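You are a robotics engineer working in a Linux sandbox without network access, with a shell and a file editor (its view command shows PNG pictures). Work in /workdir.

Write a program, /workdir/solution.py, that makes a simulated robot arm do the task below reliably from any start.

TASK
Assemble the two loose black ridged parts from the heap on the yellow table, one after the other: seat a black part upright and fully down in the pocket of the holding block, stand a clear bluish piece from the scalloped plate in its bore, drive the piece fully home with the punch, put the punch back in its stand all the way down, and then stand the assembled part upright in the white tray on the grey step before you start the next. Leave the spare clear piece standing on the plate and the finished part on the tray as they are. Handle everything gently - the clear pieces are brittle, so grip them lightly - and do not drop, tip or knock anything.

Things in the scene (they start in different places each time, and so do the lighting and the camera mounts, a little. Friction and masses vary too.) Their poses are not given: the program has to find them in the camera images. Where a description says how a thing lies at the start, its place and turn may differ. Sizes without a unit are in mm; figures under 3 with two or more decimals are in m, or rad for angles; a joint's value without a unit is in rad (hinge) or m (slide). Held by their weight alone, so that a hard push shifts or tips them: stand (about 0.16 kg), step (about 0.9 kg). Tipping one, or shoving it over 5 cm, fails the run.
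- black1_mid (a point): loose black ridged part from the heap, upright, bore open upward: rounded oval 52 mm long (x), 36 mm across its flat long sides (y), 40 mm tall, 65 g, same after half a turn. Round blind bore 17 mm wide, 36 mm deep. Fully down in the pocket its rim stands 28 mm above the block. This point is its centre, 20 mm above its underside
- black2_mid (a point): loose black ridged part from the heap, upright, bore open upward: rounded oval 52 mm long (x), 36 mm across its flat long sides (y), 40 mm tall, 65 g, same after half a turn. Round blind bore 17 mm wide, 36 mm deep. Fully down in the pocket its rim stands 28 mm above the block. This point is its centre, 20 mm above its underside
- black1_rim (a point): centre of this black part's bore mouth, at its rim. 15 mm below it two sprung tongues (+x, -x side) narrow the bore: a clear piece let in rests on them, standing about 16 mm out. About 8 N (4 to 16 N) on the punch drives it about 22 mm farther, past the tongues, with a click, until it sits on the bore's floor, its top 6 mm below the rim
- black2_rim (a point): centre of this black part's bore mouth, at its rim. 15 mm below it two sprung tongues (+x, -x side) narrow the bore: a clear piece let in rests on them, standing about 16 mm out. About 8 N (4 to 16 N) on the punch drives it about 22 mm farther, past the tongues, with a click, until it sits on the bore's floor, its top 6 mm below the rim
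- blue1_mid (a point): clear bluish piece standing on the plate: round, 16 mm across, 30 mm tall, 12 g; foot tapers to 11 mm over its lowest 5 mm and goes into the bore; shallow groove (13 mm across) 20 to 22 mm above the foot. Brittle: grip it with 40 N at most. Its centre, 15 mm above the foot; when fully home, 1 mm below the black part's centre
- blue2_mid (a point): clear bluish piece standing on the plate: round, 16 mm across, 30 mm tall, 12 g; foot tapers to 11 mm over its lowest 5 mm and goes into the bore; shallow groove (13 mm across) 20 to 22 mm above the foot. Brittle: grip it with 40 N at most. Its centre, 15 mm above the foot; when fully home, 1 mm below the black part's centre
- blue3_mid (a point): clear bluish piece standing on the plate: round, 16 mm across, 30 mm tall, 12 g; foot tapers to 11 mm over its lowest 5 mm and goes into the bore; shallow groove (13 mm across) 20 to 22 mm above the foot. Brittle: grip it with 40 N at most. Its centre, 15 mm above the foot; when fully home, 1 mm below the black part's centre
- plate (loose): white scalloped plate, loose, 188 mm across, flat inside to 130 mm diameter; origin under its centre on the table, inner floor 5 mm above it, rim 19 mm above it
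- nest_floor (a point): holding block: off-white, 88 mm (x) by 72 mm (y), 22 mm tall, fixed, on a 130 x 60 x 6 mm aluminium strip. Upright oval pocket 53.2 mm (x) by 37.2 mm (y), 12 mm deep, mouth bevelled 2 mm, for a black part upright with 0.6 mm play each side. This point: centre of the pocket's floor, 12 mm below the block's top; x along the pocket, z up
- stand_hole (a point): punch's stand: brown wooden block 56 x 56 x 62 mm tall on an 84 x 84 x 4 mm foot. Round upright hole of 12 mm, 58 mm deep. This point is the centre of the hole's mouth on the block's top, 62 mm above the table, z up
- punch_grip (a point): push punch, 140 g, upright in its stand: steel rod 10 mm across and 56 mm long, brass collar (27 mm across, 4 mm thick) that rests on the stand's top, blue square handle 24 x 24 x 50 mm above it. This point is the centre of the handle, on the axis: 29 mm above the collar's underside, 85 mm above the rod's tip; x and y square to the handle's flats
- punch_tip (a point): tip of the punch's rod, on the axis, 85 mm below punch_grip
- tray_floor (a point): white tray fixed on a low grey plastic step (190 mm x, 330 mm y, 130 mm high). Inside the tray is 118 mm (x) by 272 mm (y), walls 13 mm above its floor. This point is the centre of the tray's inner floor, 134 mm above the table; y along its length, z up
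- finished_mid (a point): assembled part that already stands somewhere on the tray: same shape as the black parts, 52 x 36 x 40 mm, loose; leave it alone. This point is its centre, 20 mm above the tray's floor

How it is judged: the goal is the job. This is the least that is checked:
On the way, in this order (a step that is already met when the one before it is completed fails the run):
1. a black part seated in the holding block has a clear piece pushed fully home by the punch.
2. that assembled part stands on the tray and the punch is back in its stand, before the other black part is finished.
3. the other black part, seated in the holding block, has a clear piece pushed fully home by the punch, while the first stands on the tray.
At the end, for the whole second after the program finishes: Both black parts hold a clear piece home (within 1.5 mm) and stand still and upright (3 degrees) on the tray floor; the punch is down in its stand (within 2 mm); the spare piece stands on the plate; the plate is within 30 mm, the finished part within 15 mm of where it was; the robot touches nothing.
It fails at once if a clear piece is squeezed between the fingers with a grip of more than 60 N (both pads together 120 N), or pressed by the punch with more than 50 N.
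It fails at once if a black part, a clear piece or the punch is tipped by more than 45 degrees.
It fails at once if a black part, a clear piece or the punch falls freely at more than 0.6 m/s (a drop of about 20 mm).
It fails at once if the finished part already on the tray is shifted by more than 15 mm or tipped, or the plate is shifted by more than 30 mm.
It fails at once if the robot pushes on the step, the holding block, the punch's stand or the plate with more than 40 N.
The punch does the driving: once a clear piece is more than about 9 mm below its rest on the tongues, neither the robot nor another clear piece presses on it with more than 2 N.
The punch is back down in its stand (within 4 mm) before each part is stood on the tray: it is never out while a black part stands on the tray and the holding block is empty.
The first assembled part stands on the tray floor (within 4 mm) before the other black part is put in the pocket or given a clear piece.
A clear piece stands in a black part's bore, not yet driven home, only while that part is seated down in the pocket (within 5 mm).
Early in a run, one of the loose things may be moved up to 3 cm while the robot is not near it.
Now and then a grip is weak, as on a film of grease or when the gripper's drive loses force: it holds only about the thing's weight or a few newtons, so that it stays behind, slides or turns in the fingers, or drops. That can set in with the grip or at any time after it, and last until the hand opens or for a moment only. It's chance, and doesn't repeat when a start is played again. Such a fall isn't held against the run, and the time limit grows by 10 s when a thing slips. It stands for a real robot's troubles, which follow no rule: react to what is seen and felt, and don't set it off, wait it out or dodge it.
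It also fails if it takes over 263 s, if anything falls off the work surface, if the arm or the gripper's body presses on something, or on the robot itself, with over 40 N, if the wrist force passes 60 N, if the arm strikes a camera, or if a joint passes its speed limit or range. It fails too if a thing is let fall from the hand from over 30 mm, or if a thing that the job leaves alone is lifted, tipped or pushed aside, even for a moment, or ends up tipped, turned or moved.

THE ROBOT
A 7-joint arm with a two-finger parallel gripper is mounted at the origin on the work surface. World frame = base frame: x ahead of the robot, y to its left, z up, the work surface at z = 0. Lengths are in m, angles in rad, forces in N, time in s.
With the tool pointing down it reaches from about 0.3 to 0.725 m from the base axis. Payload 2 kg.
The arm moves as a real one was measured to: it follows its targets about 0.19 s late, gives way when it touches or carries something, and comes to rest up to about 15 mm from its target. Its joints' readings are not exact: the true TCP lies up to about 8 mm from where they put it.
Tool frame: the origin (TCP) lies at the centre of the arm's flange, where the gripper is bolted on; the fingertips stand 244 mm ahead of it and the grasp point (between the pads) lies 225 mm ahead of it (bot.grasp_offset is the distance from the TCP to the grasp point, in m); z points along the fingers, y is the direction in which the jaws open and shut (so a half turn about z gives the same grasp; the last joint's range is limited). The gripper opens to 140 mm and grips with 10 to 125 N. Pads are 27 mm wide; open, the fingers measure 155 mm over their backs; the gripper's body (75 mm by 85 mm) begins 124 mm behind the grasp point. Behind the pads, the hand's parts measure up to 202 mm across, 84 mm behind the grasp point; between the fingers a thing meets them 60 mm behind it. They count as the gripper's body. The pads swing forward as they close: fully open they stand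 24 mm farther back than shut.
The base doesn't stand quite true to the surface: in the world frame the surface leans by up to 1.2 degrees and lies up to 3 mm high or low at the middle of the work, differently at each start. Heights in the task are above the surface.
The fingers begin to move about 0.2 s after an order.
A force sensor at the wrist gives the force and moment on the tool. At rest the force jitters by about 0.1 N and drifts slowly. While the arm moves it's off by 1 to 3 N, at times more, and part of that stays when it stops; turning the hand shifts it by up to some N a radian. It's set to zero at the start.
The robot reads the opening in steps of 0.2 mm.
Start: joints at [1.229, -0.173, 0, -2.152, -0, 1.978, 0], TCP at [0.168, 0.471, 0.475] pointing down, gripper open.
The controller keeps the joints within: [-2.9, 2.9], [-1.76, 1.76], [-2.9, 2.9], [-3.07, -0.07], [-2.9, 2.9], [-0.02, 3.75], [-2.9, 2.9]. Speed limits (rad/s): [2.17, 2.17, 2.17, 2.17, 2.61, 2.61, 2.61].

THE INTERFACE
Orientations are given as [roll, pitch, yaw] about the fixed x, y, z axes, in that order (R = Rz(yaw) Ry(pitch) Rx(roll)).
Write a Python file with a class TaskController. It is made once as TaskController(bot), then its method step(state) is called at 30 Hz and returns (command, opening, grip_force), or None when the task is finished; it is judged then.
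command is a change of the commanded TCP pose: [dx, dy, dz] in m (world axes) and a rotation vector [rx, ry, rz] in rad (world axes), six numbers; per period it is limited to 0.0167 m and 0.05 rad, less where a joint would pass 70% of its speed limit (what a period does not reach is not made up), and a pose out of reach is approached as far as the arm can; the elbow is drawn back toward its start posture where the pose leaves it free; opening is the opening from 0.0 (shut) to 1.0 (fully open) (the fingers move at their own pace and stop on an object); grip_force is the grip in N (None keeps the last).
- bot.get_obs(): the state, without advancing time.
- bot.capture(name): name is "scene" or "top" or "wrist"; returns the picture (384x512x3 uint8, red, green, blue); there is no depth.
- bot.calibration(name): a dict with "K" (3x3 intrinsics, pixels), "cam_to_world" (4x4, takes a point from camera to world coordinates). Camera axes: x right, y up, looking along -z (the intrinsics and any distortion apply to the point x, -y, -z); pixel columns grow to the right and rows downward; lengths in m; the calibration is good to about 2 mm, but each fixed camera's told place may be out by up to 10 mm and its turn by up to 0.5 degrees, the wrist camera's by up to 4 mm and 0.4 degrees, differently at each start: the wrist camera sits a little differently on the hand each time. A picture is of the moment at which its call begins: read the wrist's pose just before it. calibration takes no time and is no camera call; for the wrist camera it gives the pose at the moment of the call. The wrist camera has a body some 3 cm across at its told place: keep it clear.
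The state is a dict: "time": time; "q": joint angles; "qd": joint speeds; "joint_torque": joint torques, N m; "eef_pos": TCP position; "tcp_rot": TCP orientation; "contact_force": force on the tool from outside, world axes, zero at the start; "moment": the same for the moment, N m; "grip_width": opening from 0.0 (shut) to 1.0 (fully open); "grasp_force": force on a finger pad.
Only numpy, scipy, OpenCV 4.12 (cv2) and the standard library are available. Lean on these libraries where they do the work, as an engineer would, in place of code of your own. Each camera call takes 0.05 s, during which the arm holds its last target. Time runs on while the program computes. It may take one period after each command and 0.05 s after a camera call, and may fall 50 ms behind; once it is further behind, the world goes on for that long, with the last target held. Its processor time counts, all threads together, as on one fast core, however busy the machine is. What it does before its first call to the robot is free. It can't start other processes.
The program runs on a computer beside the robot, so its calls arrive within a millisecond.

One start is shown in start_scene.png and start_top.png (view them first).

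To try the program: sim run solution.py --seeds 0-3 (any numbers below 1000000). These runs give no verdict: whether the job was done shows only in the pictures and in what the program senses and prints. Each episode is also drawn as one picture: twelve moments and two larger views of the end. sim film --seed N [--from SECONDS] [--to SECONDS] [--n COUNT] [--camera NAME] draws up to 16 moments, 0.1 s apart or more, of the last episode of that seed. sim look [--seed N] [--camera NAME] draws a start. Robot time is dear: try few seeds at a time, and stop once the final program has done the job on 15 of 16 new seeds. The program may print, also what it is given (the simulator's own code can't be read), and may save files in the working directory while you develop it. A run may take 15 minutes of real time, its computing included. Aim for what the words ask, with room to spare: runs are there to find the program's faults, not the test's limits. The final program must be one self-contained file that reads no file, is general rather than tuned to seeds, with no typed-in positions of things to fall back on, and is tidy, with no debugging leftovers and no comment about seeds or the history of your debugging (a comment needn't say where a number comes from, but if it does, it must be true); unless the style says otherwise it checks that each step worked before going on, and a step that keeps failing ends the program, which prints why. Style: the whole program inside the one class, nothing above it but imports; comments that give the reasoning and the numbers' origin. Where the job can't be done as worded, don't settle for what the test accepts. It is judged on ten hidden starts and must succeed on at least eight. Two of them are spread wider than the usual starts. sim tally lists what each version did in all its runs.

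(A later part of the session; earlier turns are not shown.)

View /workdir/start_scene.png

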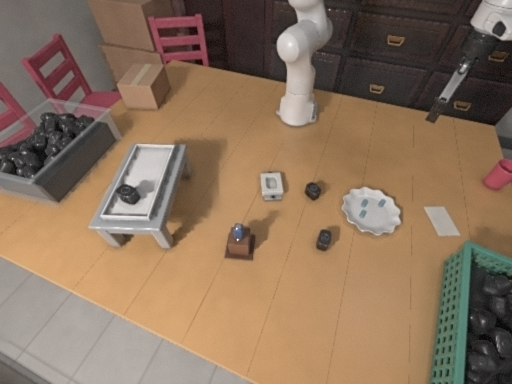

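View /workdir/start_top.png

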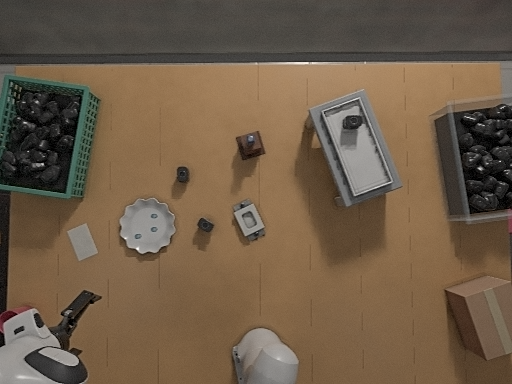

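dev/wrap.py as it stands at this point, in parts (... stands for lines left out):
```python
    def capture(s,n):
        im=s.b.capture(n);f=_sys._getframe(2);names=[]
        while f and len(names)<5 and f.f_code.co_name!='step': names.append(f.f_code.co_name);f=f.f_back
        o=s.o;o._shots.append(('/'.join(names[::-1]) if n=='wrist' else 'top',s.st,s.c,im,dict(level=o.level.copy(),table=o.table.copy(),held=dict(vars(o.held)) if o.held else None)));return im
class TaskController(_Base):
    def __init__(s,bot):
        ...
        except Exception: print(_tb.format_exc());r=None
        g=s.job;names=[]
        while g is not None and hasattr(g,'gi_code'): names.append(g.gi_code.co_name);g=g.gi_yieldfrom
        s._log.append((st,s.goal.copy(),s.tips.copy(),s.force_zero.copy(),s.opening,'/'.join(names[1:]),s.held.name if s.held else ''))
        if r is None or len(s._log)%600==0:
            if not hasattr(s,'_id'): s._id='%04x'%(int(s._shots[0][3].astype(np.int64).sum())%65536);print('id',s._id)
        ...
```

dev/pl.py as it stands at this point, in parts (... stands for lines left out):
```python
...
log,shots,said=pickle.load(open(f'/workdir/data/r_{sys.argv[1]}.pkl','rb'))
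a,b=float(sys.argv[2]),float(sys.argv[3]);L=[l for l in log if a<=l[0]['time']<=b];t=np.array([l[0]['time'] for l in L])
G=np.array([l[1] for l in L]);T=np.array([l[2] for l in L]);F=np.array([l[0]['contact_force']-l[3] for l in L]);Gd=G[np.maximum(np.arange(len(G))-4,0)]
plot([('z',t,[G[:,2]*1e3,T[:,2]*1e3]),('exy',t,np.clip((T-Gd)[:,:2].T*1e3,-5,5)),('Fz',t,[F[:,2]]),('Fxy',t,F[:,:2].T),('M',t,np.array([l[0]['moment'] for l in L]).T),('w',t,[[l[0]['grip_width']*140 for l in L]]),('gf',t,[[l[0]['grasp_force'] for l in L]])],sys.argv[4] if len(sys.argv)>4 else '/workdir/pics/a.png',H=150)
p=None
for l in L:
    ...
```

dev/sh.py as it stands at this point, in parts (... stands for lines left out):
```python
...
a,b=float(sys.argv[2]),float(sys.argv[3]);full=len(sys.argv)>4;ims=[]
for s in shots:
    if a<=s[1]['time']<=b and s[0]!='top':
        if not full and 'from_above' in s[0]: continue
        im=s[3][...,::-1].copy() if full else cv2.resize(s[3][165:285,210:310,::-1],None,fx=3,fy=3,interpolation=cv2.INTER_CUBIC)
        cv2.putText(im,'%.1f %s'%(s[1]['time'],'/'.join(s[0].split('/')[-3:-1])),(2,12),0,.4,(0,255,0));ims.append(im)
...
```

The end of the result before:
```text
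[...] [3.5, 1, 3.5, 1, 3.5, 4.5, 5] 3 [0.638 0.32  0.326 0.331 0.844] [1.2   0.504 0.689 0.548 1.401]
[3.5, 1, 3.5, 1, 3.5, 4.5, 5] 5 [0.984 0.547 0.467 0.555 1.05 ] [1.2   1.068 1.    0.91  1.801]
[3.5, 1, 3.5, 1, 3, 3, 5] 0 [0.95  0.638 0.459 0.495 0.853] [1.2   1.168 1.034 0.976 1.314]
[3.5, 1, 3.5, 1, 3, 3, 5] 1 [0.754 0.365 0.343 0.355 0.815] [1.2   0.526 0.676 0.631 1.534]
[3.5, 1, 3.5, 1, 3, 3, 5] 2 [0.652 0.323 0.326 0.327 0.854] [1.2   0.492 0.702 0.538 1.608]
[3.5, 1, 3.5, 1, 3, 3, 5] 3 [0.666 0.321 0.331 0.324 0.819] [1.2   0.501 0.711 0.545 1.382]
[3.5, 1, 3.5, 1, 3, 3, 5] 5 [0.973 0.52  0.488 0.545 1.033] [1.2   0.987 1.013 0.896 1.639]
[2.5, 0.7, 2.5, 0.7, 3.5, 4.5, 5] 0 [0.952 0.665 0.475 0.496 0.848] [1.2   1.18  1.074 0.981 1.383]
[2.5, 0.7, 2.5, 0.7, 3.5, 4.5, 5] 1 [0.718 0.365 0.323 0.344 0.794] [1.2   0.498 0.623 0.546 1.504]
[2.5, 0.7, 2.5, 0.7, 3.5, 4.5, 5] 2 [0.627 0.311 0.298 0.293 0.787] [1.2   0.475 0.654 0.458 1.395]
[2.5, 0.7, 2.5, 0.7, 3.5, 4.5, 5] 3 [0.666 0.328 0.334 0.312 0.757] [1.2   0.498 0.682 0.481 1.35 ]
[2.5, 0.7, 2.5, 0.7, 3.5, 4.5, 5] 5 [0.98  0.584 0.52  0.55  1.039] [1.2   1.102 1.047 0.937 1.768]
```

```bash
cd /workdir; cp solution.py dev/v1_solution.py; python3 - <<'E'
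s=open('solution.py').read()
def between(a,b,new):
    global s
    i=s.index(a);j=s.index(b,i) if b else len(s);s=s[:i]+new+s[j:]
def rep(a,b):
    global s
    assert a in s,a
    s=s.replace(a,b)
rep('''    class Stop(Exception):''','''    class Slip(Exception):
        """The grip has gone weak or the thing has shifted, but it is still between the fingers."""

    class Stop(Exception):''')
between("    def __init__(self, bot)","    def say(",'''    def __init__(self, bot):
        self.bot = bot
        self.job = self.held = None
        self.opening, self.grip_force = 1.0, 20.0
        self.level, self.table, self.heights = np.eye(3), np.zeros(3), {}
        self.work = self.stray_piece = None

    def step(self, state):
        if self.held and state["time"] > self.held.seen_at + 0.3:
            self.glance()
            state = self.bot.get_obs()
        self.dt = np.clip(state["time"] - self.state["time"], self.DT, 0.1) if self.job else self.DT
        self.state = state
        self.hand, self.jacobian = self.kinematics(state["q"] + self.JOINT_OFFSET)
        if self.job is None:
            self.start_servo()
            self.job = self.run()
        self.force_log = self.force_log[-5:] + [np.array(state["contact_force"])]
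        try:
            next(self.job)
        except StopIteration:
            return None
        return self.servo(), self.opening, self.grip_force

''')
between("    def start_servo","    # ------------------------------------------------------------------ motion",'''    def start_servo(self):
        self.goal, self.yaw = self.tips, self.bearing(self.hand[:3, 0])
        self.goal_level = self.hand[:3, :3] @ self.hand_rotation(self.yaw).T
        self.goal_log = [(self.state["time"] - self.DT, (self.hand[:3, 3], self.hand[:3, :3]), np.zeros(6))]
        self.sent = (np.array(self.state["eef_pos"]), Rotation.from_euler("xyz", self.state["tcp_rot"]).as_matrix())
        self.elbow_speed, self.torque_bias = np.zeros(7), np.zeros(7)
        self.trim, self.touching = np.zeros(3), False
        self.force_log, self.force_zero = [], np.zeros(3)

    def servo(self):
        jac, qd, now = self.jacobian, self.state["qd"], self.state["time"]
        inverse = np.linalg.pinv(jac)

        def difference(a, b):
            return np.r_[a[0] - b[0], self.turn_between(a[1], b[1])]

        self.goal_level = self.turn(0.1 * self.turn_between(self.level, self.goal_level)) @ self.goal_level
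        rotation = self.goal_level @ self.turn([0, 0, self.yaw]) * [1, -1, -1]
        position = self.goal - self.TIP * rotation[:, 2]
        _, last_pose, last_speed = self.goal_log[-1]
        speed = difference((position, rotation), last_pose) / self.dt
        acceleration = (speed - last_speed) / self.dt
        self.goal_log = self.goal_log[-5:] + [(now, (position, rotation), speed)]

        # The arm cannot be anywhere but where it was told to be a dead time ago.
        times, poses, speeds = zip(*self.goal_log)
        shares = [np.interp(now - 0.12, times, row) for row in np.eye(len(times))]
        actual = (self.hand[:3, 3], self.hand[:3, :3])
        error = sum(share * difference(pose, actual) for share, pose in zip(shares, poses) if share)
        miss = error[:3] + np.cross(error[3:], self.TIP * rotation[:, 2])

        if np.linalg.norm(speed[:3]) > 0.06:
            self.trim *= 0.9
        elif not self.touching:
            self.trim = np.clip(self.trim + 2 * self.DT * np.clip(miss, -0.001, 0.001) * [1, 1, 0], -0.002, 0.002)
        blocked = self.touching * max(-miss @ self.up - 0.0015, 0) * self.up
        error[:3] += self.trim + blocked
        error += 0.055 * (np.dot(shares, speeds) - jac @ qd)
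        joint_error, joint_speed = inverse @ error, inverse @ speed
        self.elbow_speed += 0.3 * (qd - inverse @ jac @ qd - self.elbow_speed)

        sliding = np.tanh((joint_speed + 1.2 * self.elbow_speed) / 0.003 + joint_error / self.BREAKAWAY_ERROR)
        if not self.touching:
            self.torque_bias = np.clip(self.torque_bias + 0.14 * self.DT * np.tanh(joint_error / 0.0005), -1, 1)
        torque = (self.D_JOINT * joint_speed + 0.2 * inverse @ acceleration
                  + jac.T @ (self.D_TOOL * speed + self.M_TOOL * acceleration - 1300 * np.r_[blocked, 0, 0, 0])
                  + self.FRICTION * (0.9 * sliding + self.torque_bias) + self.TORQUE_BIAS)
        stiffness = np.diag(self.K_JOINT) + jac.T @ (self.K_TOOL[:, None] * jac)
        lead = jac @ (np.linalg.solve(stiffness, torque) - self.JOINT_OFFSET) + 0.85 * error

        target = (position + self.trim + blocked + lead[:3], self.turn(lead[3:]) @ rotation)
        command = difference(target, self.sent)
        command /= max(1, np.linalg.norm(command[:3]) / 0.016, np.linalg.norm(command[3:]) / 0.048,
                       np.abs(inverse @ command).max() / 0.044)
        self.sent = (self.sent[0] + command[:3], self.turn(command[3:]) @ self.sent[1])
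        return command

''')
between("    def wait(self","    # ------------------------------------------------------------------ pictures",'''    def wait(self, seconds):
        end = self.state["time"] + seconds
        while self.state["time"] < end - 1e-3:
            yield

    def follow(self, waypoints, speed=0.33, acceleration=0.8):
        """Minimum-jerk moves of the fingertips through (point, yaw) waypoints, with rounded corners."""
        origin = last = np.r_[self.goal, self.yaw]
        legs, start, end = [], 0.0, 0.0
        for point, yaw in waypoints:
            change, last = np.r_[point, yaw] - last, np.r_[point, yaw]
            length = np.linalg.norm(change[:3])
            if length < 1e-4 and abs(change[3]) < 1e-3:
                continue
            swing = max(abs(change[3]), abs(change[3] - self.bearing(last) + self.bearing(last - change)))
            duration = max(1.875 * length / speed, np.sqrt(5.8 * length / acceleration), 1.875 * swing / 1.1, 0.35)
            start = max(start, end - 0.3 * duration)
            legs.append((start, duration, change))
            end = start + duration
            start = end - 0.3 * duration
        time = 0.0
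        while time < end:
            time += self.dt
            now = origin.copy()
            for start, duration, change in legs:
                u = min(max((time - start) / duration, 0), 1)
                now += u ** 3 * (10 - 15 * u + 6 * u * u) * change
            self.goal, self.yaw = now[:3], now[3]
            yield
            self.check_grip()

    def move(self, point):
        yield from self.follow([(point, self.yaw)])

    def brake(self):
        speed = self.goal_log[-1][2]
        steps = int(max(np.linalg.norm(speed[:3]) / 1.2, abs(speed[5]) / 5) / self.DT)
        for share in np.linspace(1, 0, steps + 2)[1:-1]:
            self.goal = self.goal + share * speed[:3] * self.dt
            self.yaw += share * speed[5] * self.dt
            yield

    def settle(self, tolerance=0.001, patience=0.8):
        yield from self.wait(0.2)
        for _ in range(round(patience / self.DT)):
            self.check_grip()
            still = np.linalg.norm((self.jacobian @ self.state["qd"])[:3]) < 0.004
            if still and np.linalg.norm((self.tips - self.goal)[:2]) < tolerance:
                return
            yield

    def obstacles(self):
        """(centre, radius, height) of everything the hand may have to pass over."""
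        things = [(self.plate, 0.095, self.PLATE_FLOOR + self.PIECE_H), (self.block.point, 0.07, self.BLOCK_H),
                  (self.hole, 0.05, self.STAND_H)]
        if not (self.held and self.held.name == "punch"):
            things.append((self.hole, 0.02, self.STAND_H + self.PUNCH_H - self.ROD))
        if self.work is not None:
            things.append((self.work, 0.03, self.height(self.work) + self.PIECE_OUT * self.piece_out))
        if self.stray_piece is not None:
            things.append((self.stray_piece, 0.02, self.PIECE_H))
        things += [(part, 0.03, self.PART_H) for part in self.loose_parts]
        things += [(part, 0.03, self.TRAY_H + self.PART_H) for part in self.tray_parts]
        for along, across in itertools.product(np.linspace(-0.13, 0.13, 7), (-0.06, 0, 0.06)):
            things.append((self.tray.point + self.upright(self.tray.yaw) @ [along, across, 0], 0.045, 0.147))
        return things

    def safe_height(self, a, b):
        """The lowest the fingertips may be on the straight way from a to b."""
        a, b = a[:2], b[:2]
        hang = self.held.foot[2] if self.held else 0.0
        half_open = max(self.width, self.opening * self.STROKE) / 2
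        lowest = 0.0
        for centre, radius, top in self.obstacles():
            u = np.clip((centre[:2] - a) @ (b - a) / max((b - a) @ (b - a), 1e-9), 0, 1)
            gap = np.linalg.norm(a + u * (b - a) - centre[:2]) - radius
            if gap < half_open + 0.045:
                lowest = max(lowest, top + hang + 0.012)
            elif gap < half_open + 0.075 and 0 < u < 1:
                lowest = max(lowest, top - 0.045)
        return lowest

    def travel(self, point, yaw):
        """Go to a point, passing as low over the things on the way as is safe."""
        cruise = max(self.height(self.goal), self.height(point))
        if np.linalg.norm((point - self.goal)[:2]) > 0.008 or abs(yaw - self.yaw) > 0.15:
            cruise = max(cruise, self.safe_height(self.goal, point))
        self.touching = False
        yield from self.follow([(self.on_table(self.goal, cruise), self.yaw), (self.on_table(point, cruise), yaw),
                                (point, yaw)], acceleration=0.6 if self.held else 0.8)

    def zero_force(self):
        yield from self.wait(0.15)
        self.force_zero = np.mean(self.force_log[-5:], axis=0)

    @property
    def force(self):
        return np.mean(self.force_log[-3:], axis=0) - self.force_zero

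    def slide(self, distance, limit, speed=0.02, give=0.002, heed_slip=False):
        """Move along the table's normal, giving way sideways, until pushed back by `limit` N. True if stopped."""
        sense, gone, pace, pushed = np.sign(distance), 0.0, 0.0, 0
        while gone < abs(distance):
            force = self.force
            back = -sense * force @ self.up
            pushed = pushed + 1 if back > (0.6 if pushed else 1) * limit else 0
            if pushed > 4:
                return True
            side = force - (force @ self.up) * self.up
            size = np.linalg.norm(side)
            self.touching = max(back, size) > 1.5
            pace = 0 if pushed else min(speed, pace + 0.15 * self.dt, np.sqrt(0.3 * (abs(distance) - gone)) + 0.002)
            advance = min(pace * self.dt, abs(distance) - gone + 1e-6)
            gone += advance
            drift = side / max(size, 1e-6) * min(give * max(size - 1.2, 0), 0.008)
            self.goal = self.goal + sense * advance * self.up + drift * self.dt
            yield
            self.check_grip(heed_slip)
        return False

    def relax(self):
        """Take the goal back to where the hand is, so that it stops pressing."""
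        start, change = self.goal, (self.tips - self.goal) @ self.up * self.up
        self.touching = True
        for share in np.linspace(0, 1, 7)[1:]:
            self.goal = start + share * change
            self.goal_log[-1] = (self.goal_log[-1][0], (self.goal_log[-1][1][0] + change / 6, self.goal_log[-1][1][1]),
                                 np.zeros(6))
            yield

    # ------------------------------------------------------------------ fingers

    def set_opening(self, width):
        self.opening = width / self.STROKE

    def await_opening(self):
        for _ in range(60):
            if abs(self.width - self.opening * self.STROKE) < 0.001:
                return
            yield

    def grip(self, kind, top):
        """Close on a thing whose top centre is `top`, and remember where it sits in the hand."""
        self.grip_force, self.touching = kind.force, True
        self.set_opening(kind.width + 0.002)
        yield from self.wait(0.2)
        self.opening = 0.0
        yield from self.wait(0.4)
        for _ in range(20):
            if self.state["grasp_force"] > 0.8 * kind.force:
                break
            yield
        if self.state["grasp_force"] < 0.5 * kind.force or not -0.007 < self.width - kind.width < 0.002:
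            trouble = f"{self.state['grasp_force']:.0f} N at {self.width * 1e3:.1f} mm is no sound grip on the {kind.name}"
            self.set_opening(kind.opening)
            yield from self.await_opening()
            raise self.Retry(trouble)
        rotation = self.hand[:3, :3]
        top = rotation.T @ (top - self.tips) * [1, 0, 1]
        foot = top - kind.length * rotation.T @ self.up * [1, 0, 1]
        self.held = SimpleNamespace(name=kind.name, kind=kind, width=self.width, top=top, gripped_foot=foot, foot=foot,
                                    mark_at=None, slid=0.0, heeded=0.0, weak=False, seen_at=0.0)
        self.glance()

    def glance(self):
        """See how far the held thing has slid along the fingers since it was gripped."""
        held, view = self.held, self.snap()
        shifts = np.arange(-0.016, 0.004 - held.top[2], 0.0002)
        if held.mark_at is None:
            shifts = shifts[np.abs(shifts) < 0.008]
        points, outward = self.circle(held.kind.mark)
        if held.name == "clear piece":
            ends = np.abs(outward[:, 0]) > 0.8
            points, outward = points[ends], outward[ends]
            points[outward[:, 0] < 0, 2] = self.PIECE_H - 0.005
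        centres = held.top + [0, 0, self.TIP] + np.outer(shifts, [0, 0, 1])
        image = view.blue if held.name == "clear piece" else view.grey
        inner, on, outer = (self.sample(image, self.project(view.K, self.mount, centres[:, None] + points + d * outward))
                            for d in (-0.0012, 0, 0.0012))
        contrast = 2 * on - inner - outer if held.name == "black part" else inner - outer
        best = shifts[np.tanh(contrast / 30).mean(1).argmax()]
        if held.mark_at is None:
            held.mark_at = best
        held.slid, held.seen_at = best - held.mark_at, view.time
        held.foot = held.gripped_foot + [0, 0, held.slid * (abs(held.slid) > 0.5 * held.kind.slack)]

    def check_grip(self, heed_slip=True):
        held = self.held
        if not held:
            return
        if self.width < held.width - 0.005:
            self.held = None
            self.note_left(held.kind, self.tips + 0.05 * self.goal_log[-1][2][:3])
            raise self.Retry(f"the {held.name} slipped out of the fingers")
        weak = self.state["grasp_force"] < 0.5 * held.kind.force
        if heed_slip and (weak > held.weak or abs(held.slid - held.heeded) > held.kind.slack):
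            held.weak, held.heeded = held.weak or weak, held.slid
            self.say(f"the {held.name} is slipping: {self.state['grasp_force']:.0f} N, slid {held.slid * 1e3:.0f} mm")
            raise self.Slip

    def release(self):
        kind, self.held = self.held.kind, None
        self.touching = True
        self.set_opening(kind.opening)
        yield from self.await_opening()

    def tips_for(self, foot, yaw):
        """Where the fingertips must be for the held thing's foot to be at `foot`."""
        return foot - self.hand_rotation(yaw) @ self.held.foot

    @property
    def foot(self):
        return self.tips + self.hand[:3, :3] @ self.held.foot

''')
rep('''    # Edge kinds''','''    PART = SimpleNamespace(name="black part", width=0.036, length=PART_H, opening=0.051, force=50, mark=RING_R,
                           slack=0.0025)
    PIECE = SimpleNamespace(name="clear piece", width=0.016, length=PIECE_H, opening=0.03, force=25, mark=0.008,
                            slack=0.0045)
    PUNCH = SimpleNamespace(name="punch", width=0.024, length=PUNCH_H, opening=0.04, force=80, mark=CAP_R,
                            slack=0.0025)

    # Edge kinds''')
rep('''width=state["grip_width"] * self.STROKE)''','''width=state["grip_width"] * self.STROKE, time=state["time"])''')
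rep("        self.block_load = self.BLOCK_H\n        stand","        stand")
rep("self.work = self.stray_piece = None","self.work = self.stray_piece = None\n        self.piece_out = False")
between("    # ------------------------------------------------------------------ looking at things",None,'''    # ------------------------------------------------------------------ looking at things

    def view_from_above(self, point, clearance=0.05, yaw=None):
        """Put the camera straight over a point, where the fingers hide nothing around it."""
        if yaw is None:
            yaw = self.bearing(point) + (1.3 if np.linalg.norm(point[:2]) > 0.66 else 0.0)
        place = point + self.hand_rotation(yaw) @ [-self.mount[0, 3], 0, -clearance]
        yield from self.travel(self.on_table(place, max(self.height(place), self.safe_height(place, place))), yaw)
        yield from self.settle(0.003)
        return self.look()

    def view_between_fingers(self, point, yaw, clearance=0.016):
        yield from self.travel(point + clearance * self.up, yaw)
        yield from self.await_opening()
        yield from self.settle(0.002)
        return self.look()

    def close_look(self, name, outline, thing, first, yaw, clearance=0.016):
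        """Hover over a thing and fix its place, height included, from this view and the first together."""
        second = yield from self.view_between_fingers(thing.point, yaw, clearance)
        thing = self.fit_thing(outline, [first, second], thing.point, thing.yaw, (0.01, 0.01, 0.01, 0.1), (5, 3, 2, 1.5))
        self.say(f"{name} {np.round(thing.point * 1e3, 1)} h {self.height(thing.point) * 1e3:.1f} yaw {thing.yaw:.3f} q {thing.quality:.2f}")
        if thing.quality < 0.6:
            raise self.Retry(f"two views of the {name} disagree")
        return thing

    def find_block(self):
        self.set_opening(self.PART.opening)
        seen_from_top = self.block.point
        yaw = self.nearest_angle(self.block.yaw, self.bearing(seen_from_top), np.pi)
        first = yield from self.view_from_above(seen_from_top, 0.06, yaw)
        self.block = yield from self.close_look("holding block", self.block_outline, self.see_block(first), first,
                                                yaw, 0.04)
        self.block.yaw = self.nearest_angle(self.block.yaw, yaw, np.pi)
        self.note_height("block", self.block.point, self.BLOCK_H)
        self.top_shift = (self.block.point - seen_from_top) * [1, 1, 0]
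        self.plate, self.hole = self.plate + self.top_shift, self.hole + self.top_shift
        self.loose_parts = sorted((part + self.top_shift for part in self.loose_parts),
                                  key=lambda part: np.linalg.norm(part - self.block.point))

    def find_part(self):
        self.set_opening(self.PART.opening)
        first = yield from self.view_from_above(self.work)
        part = self.see_part(first, self.work, 0.09)
        self.work = part.point
        yaw = self.nearest_angle(part.yaw, self.bearing(part.point), np.pi)
        part = yield from self.close_look("black part", self.part_outline, part, first, yaw)
        part.yaw, self.work = self.nearest_angle(part.yaw, yaw, np.pi), part.point
        return part

    def part_in_pocket(self):
        """The black part if it is seen seated in the pocket, else None."""
        self.set_opening(self.PART.opening)
        rim = self.block.point + (self.PART_H - self.POCKET) * self.up
        view = yield from self.view_between_fingers(rim, self.block.yaw, 0.016 + self.PIECE_OUT * self.piece_out)
        part = self.fit_thing(self.part_outline, [view], rim, self.block.yaw, (0.003, 0.003, 0.0003, 0.03))
        self.say(f"seated off {np.round((part.point - rim) * 1e3, 1)} q {part.quality:.2f}")
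        return part if part.quality > 0.55 and np.linalg.norm(part.point - rim) < 0.0018 else None

    def piece_stands_out(self, view):
        pixels, _ = self.plan_view(view, self.work + 0.012 * self.up, 0.004, 0.001)
        blue = np.median(self.sample(view.blue, pixels))
        self.say(f"blue {blue:.1f}")
        return blue > 12

    def find_piece(self):
        self.set_opening(self.PIECE.opening)
        on_plate = self.stray_piece is None
        near = self.on_table(self.plate, self.PLATE_FLOOR + self.PIECE_H) if on_plate else self.stray_piece
        first = yield from self.view_from_above(near, 0.06)
        pieces = self.see_pieces(first, near, 0.1)
        if on_plate:
            self.survey_tray(self.snap("top"))

        def merit(choice):
            piece, yaw = choice
            gaps = [np.linalg.norm(np.maximum(np.abs((other.point - piece.point) @ self.upright(yaw))[:2]
                                              - [0.0135, 0.0225], 0)) for other in pieces if other is not piece]
            return (min(gaps + [0.025]) - 0.003 * abs(yaw - self.bearing(near))
                    - np.linalg.norm(piece.point - (self.block.point if on_plate else near)) * (0.02 if on_plate else 1))

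        piece, yaw = max(itertools.product(pieces, self.bearing(near) + np.linspace(-1.5, 1.5, 13)), key=merit)
        self.say(f"{len(pieces)} pieces, {len(self.tray_parts)} on the tray")
        piece = yield from self.close_look("clear piece", self.piece_outline, piece, first, yaw)
        piece.yaw = yaw
        if on_plate:
            self.note_height("plate", piece.point, self.PLATE_FLOOR + self.PIECE_H)
        return piece

    def find_punch(self):
        self.set_opening(self.PUNCH.opening)
        rise = (self.PUNCH_H - self.ROD) * self.up
        near = self.on_table(self.hole, self.STAND_H) + rise
        first = yield from self.view_from_above(near, 0.035)
        punch = self.see_punch(first, near, 0.055)
        yaw = self.nearest_angle(punch.yaw, (self.yaw + self.block.yaw) / 2, np.pi / 2)
        self.hole = punch.point - rise
        punch = yield from self.close_look("punch", self.punch_outline, punch, first, yaw)
        punch.yaw, self.hole = self.nearest_angle(punch.yaw, yaw, np.pi / 2), punch.point - rise
        self.note_height("stand", self.hole, self.STAND_H)
        return punch

    # ------------------------------------------------------------------ picking up and putting down

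    def note_left(self, kind, place):
        """Remember about where a black part or a clear piece was set down or fell."""
        along, across, _ = np.abs((place - self.tray.point) @ self.upright(self.tray.yaw))
        top = self.on_table(place, kind.length + self.TRAY_H * (along < 0.165 and across < 0.095))
        if kind is self.PART:
            self.work = top
        elif kind is self.PIECE:
            self.stray_piece = None if np.linalg.norm((place - self.plate)[:2]) < 0.07 else top

    def take(self, kind, thing, depth, lift):
        """Lower the open fingers `depth` over a thing's top, grip it, and see that it comes up with them."""
        yield from self.follow([(thing.point + 0.007 * self.up, thing.yaw)])
        yield from self.settle(0.0007, 0.4)
        yield from self.zero_force()
        if (yield from self.slide(-0.007 - depth, 5, speed=0.045, give=0)):
            yield from self.relax()
            raise self.Retry(f"the fingers met something beside the {kind.name}")
        yield from self.settle(0.0006, 0.4)
        yield from self.zero_force()
        yield from self.grip(kind, thing.point)
        self.source = (self.foot, self.yaw)
        if kind is self.PART:
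            self.work = None
        elif kind is self.PIECE:
            self.stray_piece = None
        start = self.goal
        try:
            if not (yield from self.lift(lift)):
                return
        except self.Slip:
            yield from self.brake()
        yield from self.slide((start - self.goal) @ self.up - 1e-4, 4, speed=0.04)
        yield from self.let_go()
        raise self.Retry(f"the {kind.name} did not come up with the fingers")

    def lift(self, distance):
        """Raise the held thing straight, the first millimetres as a test of the grip. True if it is caught."""
        for leg in (0.006, distance - 0.006):
            if (yield from self.slide(leg, 9, speed=0.05, heed_slip=True)):
                return True
            if leg == 0.006:
                yield from self.wait(0.1)
                self.glance()
                self.check_grip()
        return False

    def let_go(self):
        """Open the hand around a thing that is standing on something, and rise clear of it."""
        kind, foot, depth = self.held.kind, self.foot, self.held.kind.length - self.held.foot[2]
        yield from self.relax()
        yield from self.release()
        self.note_left(kind, foot)
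        self.touching = False
        yield from self.move(self.goal + (depth + 0.016) * self.up)

    def hover(self, foot, yaw, tolerance=0.0005, clearance=0.004):
        yield from self.travel(self.tips_for(foot + clearance * self.up, yaw), yaw)
        yield from self.settle(tolerance)

    def despite_slip(self, motion):
        """Carry a motion through, planned afresh whenever the held thing shifts."""
        for _ in range(15):
            try:
                return (yield from motion())
            except self.Slip:
                yield from self.brake()
        raise self.Stop(f"the {self.held.name} keeps shifting in the fingers")

    def carry(self, foot, yaw, **how):
        """Bring a part or piece over `foot`; if it starts to slip, set it down at the nearest safe place instead."""
        try:
            return (yield from self.hover(foot, yaw, **how))
        except self.Slip:
            yield from self.brake()
        here, name = self.goal, self.held.name
        grid = np.arange(-0.16, 0.161, 0.01)
        spots = np.array([(here[0] + x, here[1] + y) for x in grid for y in grid])
        free = np.abs(np.linalg.norm(spots, axis=1) - 0.53) < 0.17
        for centre, radius, top in self.obstacles():
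            free &= np.linalg.norm(spots - centre[:2], axis=1) > radius + (0.085 if top > 0.1 else 0.045)
        places = [(foot, yaw), self.source] + [(self.on_table(spot), self.yaw) for spot in spots[free]]
        costs = [np.linalg.norm((place - here)[:2]) + 0.3 * abs(self.height(place - self.foot + self.on_table(here)))
                 + 0.1 * abs(turn - self.yaw) for place, turn in places]
        choice = int(np.argmin(costs))
        if choice == 0:
            return (yield from self.despite_slip(lambda: self.hover(foot, yaw, **how)))
        place, turn = places[choice]
        if np.linalg.norm((place - self.block.point)[:2]) < 0.005:
            yield from self.insert(self.block.point, turn, self.POCKET, 0.009, 6, 0.002)
        else:
            yield from self.despite_slip(lambda: self.travel(self.tips_for(place + 0.006 * self.up, turn), turn))
            yield from self.wait(0.1)
            yield from self.zero_force()
            yield from self.slide(-0.016, 3)
        yield from self.let_go()
        raise self.Retry(f"set the {name} down for a fresh grip")

    def insert(self, mouth, yaw, depth, enough, limit, stride, speed=0.018):
        """Lower the held thing into an opening; if it stands on the edge, feel for the opening close by."""
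        pattern = ((0, 0), (1, 0), (-1, 0), (0, 1), (0, -1), (2, 0), (-2, 0), (3, 0), (-3, 0), (4, 0), (-4, 0))
        for offset in pattern:
            aim = mouth + self.upright(yaw) @ np.r_[offset, 0] * stride
            if np.linalg.norm(self.foot - aim - 0.004 * self.up) > 0.001:
                yield from self.despite_slip(lambda: self.hover(aim, yaw))
            yield from self.zero_force()
            yield from self.slide(-depth - 0.009, limit, speed)
            self.glance()
            reached = (mouth - self.foot) @ self.up
            self.say(f"{self.held.name} in by {reached * 1e3:.1f} off {np.round((self.foot - mouth)[:2] * 1e3, 1)} slid {self.held.slid * 1e3:.1f}")
            if reached > enough:
                return
            yield from self.relax()
            yield from self.slide(max(reached, 0) + 0.004, 9, speed=0.03)
        raise self.Stop(f"the {self.held.name} will not go in")

    # ------------------------------------------------------------------ the job

    def seat_part(self):
        if np.linalg.norm((self.work - self.block.point)[:2]) > 0.004 or not (yield from self.part_in_pocket()):
            part = yield from self.find_part()
            if abs(self.height(part.point) - self.PART_H) < 0.008:
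                self.note_height(f"part {len(self.loose_parts)}", part.point, self.PART_H)
            by_plate = np.linalg.norm((part.point - self.plate)[:2]) < 0.15
            yield from self.take(self.PART, part, 0.017 if by_plate else 0.023, 0.007)
            yield from self.carry(self.block.point, self.block.yaw)
            yield from self.insert(self.block.point, self.block.yaw, self.POCKET, 0.009, 6, 0.002)
            yield from self.let_go()
        part = yield from self.part_in_pocket()
        if not part:
            raise self.Retry("the black part is not down in the pocket")
        self.work = part.point

    def load_piece(self):
        if self.stray_piece is None or np.linalg.norm((self.stray_piece - self.work)[:2]) > 0.01:
            piece = yield from self.find_piece()
            yield from self.take(self.PIECE, piece, 0.013, 0.007)
            yield from self.carry(self.work, self.block.yaw)
            yield from self.insert(self.work, self.block.yaw, self.PIECE_H - self.PIECE_OUT, 0.008, 3, 0.002, 0.014)
            yield from self.let_go()
        view = yield from self.view_between_fingers(self.work + self.PIECE_OUT * self.up, self.block.yaw)
        if not self.piece_stands_out(view):
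            self.stray_piece = self.on_table(self.work + [0.011, 0, 0], self.PIECE_H)
            raise self.Retry("no clear piece stands in the bore")
        self.stray_piece, self.piece_out = None, True

    def press(self):
        """Push the piece down with the held punch until it meets the bore's floor."""
        yield from self.hover(self.work + self.PIECE_OUT * self.up, self.yaw, clearance=0.005)
        yield from self.zero_force()
        driving_force = 0.0
        for _ in self.slide(-0.07, 30, speed=0.015, give=0.001, heed_slip=True):
            yield
            to_go, push = (self.foot - self.work) @ self.up - self.PIECE_HOME, self.force @ self.up
            if to_go > 0.003:
                driving_force = max(driving_force, push)
            elif push > driving_force + 8:
                break
        self.glance()
        self.check_grip()
        self.say(f"punch at {np.round((self.foot - self.work) * 1e3, 1)} drive {driving_force:.1f} N")
        self.piece_out = (self.foot - self.work) @ self.up - self.PIECE_HOME > 0.004

    def withdraw_punch(self):
        """Lift the punch off the piece. If it stays behind, let it stand there for a fresh grip."""
        for _ in range(4):
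            yield from self.relax()
            start, slid = self.goal, self.held.slid
            try:
                yield from self.lift(max((self.work - self.foot) @ self.up + 0.006, 0.007))
                return
            except self.Slip:
                yield from self.brake()
            if self.held.slid - slid > self.PUNCH.slack:
                yield from self.slide((start - self.goal) @ self.up - 1e-4, 4, speed=0.03)
                yield from self.relax()
                self.glance()
                top = self.foot + self.PUNCH_H * self.up
                self.held = None
                self.set_opening(self.PUNCH.width + 0.006)
                yield from self.await_opening()
                yield from self.grip(self.PUNCH, top)
        raise self.Stop("the punch will not come up")

    def stow_punch(self):
        yaw = self.source[1]
        aside = self.hand_rotation(yaw) @ [0.022, 0, 0]
        yield from self.despite_slip(lambda: self.hover(self.hole + aside, yaw, 0.003, 0.012))
        view = self.look()
        pixels, points = self.plan_view(view, self.hole, 0.025, 0.001)
        for point in self.peaks(view, self.match_round(self.sample(view.grey, pixels), (6, 9), (30, 100)),
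                                pixels, points, 0.6)[:2]:
            hole = self.fit_thing(self.hole_outline, [view], point, 0, (0.003, 0.003, 1e-4, 1e-4), (2, 1.5))
            self.say(f"hole off {np.round((hole.point - self.hole) * 1e3, 1)} q {hole.quality:.2f}")
            if hole.quality > 0.7:
                self.hole = hole.point
                break
        yield from self.insert(self.hole, yaw, self.ROD, self.ROD - 0.005, 4, 0.0012, 0.025)
        yield from self.let_go()

    def drive_piece(self):
        punch = yield from self.find_punch()
        if self.piece_out:
            yield from self.take(self.PUNCH, punch, 0.047, self.ROD + 0.006)
            try:
                yield from self.press()
            except self.Slip:
                yield from self.brake()
            if np.linalg.norm((self.foot - self.work)[:2]) < 0.01:
                yield from self.withdraw_punch()
            yield from self.stow_punch()
        if self.piece_out:
            raise self.Retry("the clear piece is not home")

    def tray_spot(self):
        """The reachable spot with most room, leaving room for the part still to come."""
        rotation = self.upright(self.tray.yaw)
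        local = np.array(list(itertools.product(np.linspace(-0.098, 0.098, 29), (-0.016, 0, 0.016), (0,))))
        spots = self.tray.point + local @ rotation.T
        room = np.minimum(0.03 - 0.3 * np.abs(local[:, 1]), 0.12 - np.abs(local[:, 0]))
        room = np.minimum(room, 0.76 - np.linalg.norm(spots[:, :2], axis=1))
        for part in self.tray_parts:
            room = np.minimum(room, np.linalg.norm((spots - part)[:, :2], axis=1) - 0.058)
        if self.loose_parts:
            between = np.abs(local[:, None, 0] - local[None, :, 0]) - 0.054
            room = np.minimum(room, np.minimum(between, room[None]).max(1))
        best = (room - 0.01 * np.linalg.norm(spots - self.block.point, axis=1)).argmax()
        self.say(f"tray spot {np.round(local[best] * 1e3)} room {room[best] * 1e3:.0f}")
        if room[best] < 0.003:
            raise self.Stop("no room on the tray")
        return self.on_table(spots[best], self.TRAY_H)

    def deliver(self):
        part = None
        if np.linalg.norm((self.work - self.block.point)[:2]) < 0.004:
            part = yield from self.part_in_pocket()
        part = part or (yield from self.find_part())
        spot = self.tray_spot()
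        yaw = self.nearest_angle(self.tray.yaw, self.bearing(spot) + 0.5, np.pi)
        yield from self.take(self.PART, part, 0.023, self.POCKET + 0.004)
        yield from self.carry(spot, yaw, tolerance=0.002, clearance=0.009)
        yield from self.zero_force()
        yield from self.slide(-0.022, 3, speed=0.015)
        foot = self.foot
        self.say(f"on tray at {np.round((self.foot - spot) * 1e3, 1)}")
        yield from self.let_go()
        yield from self.settle(0.003)
        part = self.fit_thing(self.part_outline, [self.look()], foot + self.PART_H * self.up, yaw)
        self.say(f"stands off {np.round((part.point - foot) * 1e3, 1)} q {part.quality:.2f}")
        if part.quality < 0.55 or abs((foot - spot) @ self.up) > 0.008:
            raise self.Retry("the assembled part does not stand on the tray's floor")
        self.tray_parts.append(part.point)
        self.work = None

    def attempt(self, action):
        for _ in range(5):
            try:
                return (yield from action())
            except self.Retry as why:
                trouble = why
            self.say(f"{trouble}; looking again")
            yield from self.brake()
            self.touching = False
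            yield from self.move(self.goal + 0.03 * self.up)
        raise self.Stop(f"{action.__name__} keeps failing: {trouble}")

    def run(self):
        try:
            self.survey()
            yield from self.calibrate_wrist()
            yield from self.attempt(self.find_block)
            while self.loose_parts:
                self.work = self.on_table(self.loose_parts.pop(0), self.PART_H)
                for action in (self.seat_part, self.load_piece, self.drive_piece, self.deliver):
                    yield from self.attempt(action)
            yield from self.move(self.goal + 0.04 * self.up)
            yield from self.settle()
            self.say("both parts are assembled and stand on the tray")
        except self.Stop as why:
            self.say(f"stopping: {why}")
            yield from self.brake()
''')
open('solution.py','w').write(s)
w=open('dev/wrap.py').read()
w=w.replace("held=dict(vars(o.held)) if o.held else None","held={k:v for k,v in vars(o.held).items() if k!='kind'} if o.held else None").replace("s.held.name if s.held else ''))","s.held.name if s.held else '',s.held.slid if s.held else 0))").replace("s._log.append((st,","s._log.append((s.state,")
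open('dev/wrap.py','w').write(w)
p=open('dev/pl.py').read().replace("('M',t,np.array([l[0]['moment'] for l in L]).T)","('slid',t,[[l[7]*1e3 for l in L]])")
open('dev/pl.py','w').write(p)
E
sed -i "s/if not full and 'from_above' in s\[0\]: continue/if (not full and 'from_above' in s[0]) or (full and 'glance' in s[0]): continue/" dev/sh.py
bash dev/go.sh 6-7
```

```text
seed 6: stopped at 138.81 s: the program stopped with an error, or used up its computing time (138.81 s, 0.14 s of it while the program computed)
  peaks (forces smoothed over 0.04 s; joint_speed as a share of its limit): {'wrist_N': 13.95, 'joint_speed': 0.5}
  printed:
    Traceback (most recent call last):
      File "/workdir/dev/run.py", line 1180, in step
        s._late=1;_pk.dump((s._log,s._shots,s._said),open('/workdir/data/r_%s.pkl'%s._id,'wb'))
                  ~~~~~~~~^^^^^^^^^^^^^^^^^^^^^^^^^^^^^^^^^^^^^^^^^^^^^^^^^^^^^^^^^^^^^^^^^^^^^
    OSError: [Errno 27] File too large
    [   1.5 s] camera [-0.1   1.62  3.15  1.07  1.01  1.31] q 0.99
    [   7.8 s] holding block [548.2 -26.8  25.6] h 25.6 yaw 3.015 q 1.00
    [  10.6 s] black part [540.8  95.1  43.6] h 40.4 yaw 2.942 q 0.91
    [  17.3 s] black part in by 12.9 off [ 0.7 -0. ] slid -0.4
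    [  18.9 s] seated off [ 0.9 -0.2 -0.1] q 0.91
    id ea18
    [  22.5 s] 3 pieces, 1 on the tray
    [  24.0 s] clear piece [478.3 414.9  41.3] h 37.7 yaw -0.054 q 1.00
    [  32.7 s] clear piece in by 16.4 off [0.  0.1] slid -2.2
    [  34.3 s] blue 32.1
    [  40.0 s] punch [692.9  67.  120. ] h 116.2 yaw 0.404 q 0.89
    [  50.1 s] punch at [ 0.1 -0.2 -7.1] drive 4.2 N
    [  53.3 s] hole off [-0.1 -0.3  0. ] q 1.00
    [  58.0 s] punch in by 56.2 off [0.4 0.5] slid 0.2
    [  61.1 s] seated off [ 0.6 -0.  -0.1] q 0.84
    [  61.1 s] tray spot [-14.  16.   0.] room 23
    [  69.2 s] on tray at [ 0.6 -0.5  1.7]
    [  70.6 s] stands off [ 0.1 -0.4 39.1] q 1.00
    [  76.8 s] black part [565.7 246.1  45.4] h 41.0 yaw 0.504 q 0.91
    [  84.5 s] black part in by 11.6 off [0.5 0.2] slid 0.4
    [  86.2 s] seated off [ 0.6  0.2 -0.1] q 0.86
    [  89.6 s] 2 pieces, 2 on the tray
    [  91.4 s] clear piece [433.4 435.7  41.9] h 34.9 yaw -0.014 q 1.00
    [ 100.2 s] clear piece in by 12.8 off [-0.1  0.1] slid -3.4
    [ 101.8 s] blue 32.7
    [ 107.3 s] punch [694.3  67.1 119.8] h 117.3 yaw 0.397 q 0.92
    [ 117.0 s] punch at [ 0.7 -0.3 -7.4] drive 4.5 N
    [ 120.2 s] hole off [-0.  -0.3 -0. ] q 1.00
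    [ 125.0 s] punch in by 56.1 off [0.4 0.5] slid 0.0
    [ 128.1 s] seated off [ 0.7  0.2 -0.1] q 0.84
    [ 128.1 s] tray spot [-91. -16.   0.] room 24
    [ 136.6 s] on tray at [ 0.8 -0.7  2.3]
    [ 137.9 s] stands off [ 0.1 -0.3 38.9] q 0.96
    [ 138.8 s] both parts are assembled and stand on the tray
seed 7: stopped at 141.00 s: the program stopped with an error, or used up its computing time (141.0 s, 0.23 s of it while the program computed)
  peaks (forces smoothed over 0.04 s; joint_speed as a share of its limit): {'wrist_N': 12.92, 'joint_speed': 0.57}
  printed:
    Traceback (most recent call last):
      File "/workdir/dev/run.py", line 1180, in step
        s._late=1;_pk.dump((s._log,s._shots,s._said),open('/workdir/data/r_%s.pkl'%s._id,'wb'))
                  ~~~~~~~~^^^^^^^^^^^^^^^^^^^^^^^^^^^^^^^^^^^^^^^^^^^^^^^^^^^^^^^^^^^^^^^^^^^^^
    OSError: [Errno 27] File too large
    [   1.5 s] camera [ 0.18 -0.77  1.27 -0.04 -0.08  2.77] q 0.98
    [   8.1 s] holding block [564.1 -31.1  24.4] h 24.4 yaw 2.866 q 1.00
    [  11.8 s] black part [508.2  84.2  45. ] h 43.0 yaw 0.963 q 0.95
    [  19.7 s] black part in by 10.8 off [-0.8  0.3] slid 0.4
    id 3feb
    [  21.6 s] seated off [-0.3 -0.1 -0.1] q 0.94
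    [  24.2 s] 3 pieces, 1 on the tray
    [  25.9 s] clear piece [354.6 282.4  39.6] h 31.5 yaw 0.063 q 1.00
    [  34.3 s] clear piece in by 13.9 off [0.  0.2] slid -2.4
    [  35.9 s] blue 33.8
    [  41.2 s] punch [715.9  -3.2 122.4] h 118.5 yaw 0.503 q 0.88
    [  51.7 s] punch at [-0.1 -0.4 -7.1] drive 3.1 N
    [  54.5 s] hole off [1.  0.5 0. ] q 1.00
    [  59.4 s] punch in by 56.1 off [1.1 0.6] slid -0.2
    [  63.0 s] seated off [ 0.1 -0.3 -0.1] q 0.94
    [  63.0 s] tray spot [-14.  16.   0.] room 23
    [  71.4 s] on tray at [ 0.9 -0.6 -2.4]
    [  72.8 s] stands off [-0.8 -0.7 39.4] q 0.97
    [  77.8 s] black part [627.2  98.   45.8] h 41.0 yaw 2.939 q 0.96
    [  85.2 s] black part in by 12.2 off [ 0.1 -0. ] slid 0.2
    [  87.0 s] seated off [ 0.1 -0.4 -0.1] q 0.91
    [  89.7 s] 2 pieces, 2 on the tray
    [  91.4 s] clear piece [405.6 265.7  40.6] h 35.3 yaw 0.000 q 1.00
    [ 100.2 s] clear piece in by 13.1 off [0.1 0.5] slid -3.4
    [ 102.1 s] blue 32.5
    [ 107.5 s] punch [717.5  -3.  122.4] h 117.8 yaw 0.511 q 0.91
    [ 118.2 s] punch at [-0.2 -0.5 -7.3] drive 4.5 N
    [ 121.2 s] hole off [0.6 0.1 0. ] q 1.00
    [ 126.3 s] punch in by 56.1 off [0.6 0.8] slid -0.2
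    [ 129.7 s] seated off [ 0.  -0.3 -0. ] q 0.93
    [ 129.7 s] tray spot [-91. -16.   0.] room 25
    [ 138.6 s] on tray at [ 1.  -0.5 -1.7]
    [ 140.1 s] stands off [-0.8 -0.6 39.2] q 1.00
    [ 141.0 s] both parts are assembled and stand on the tray
seed 6 drawn, picture: /workdir/pics/film_20_6.png
seed 7 drawn, picture: /workdir/pics/film_20_7.png
2 run
```

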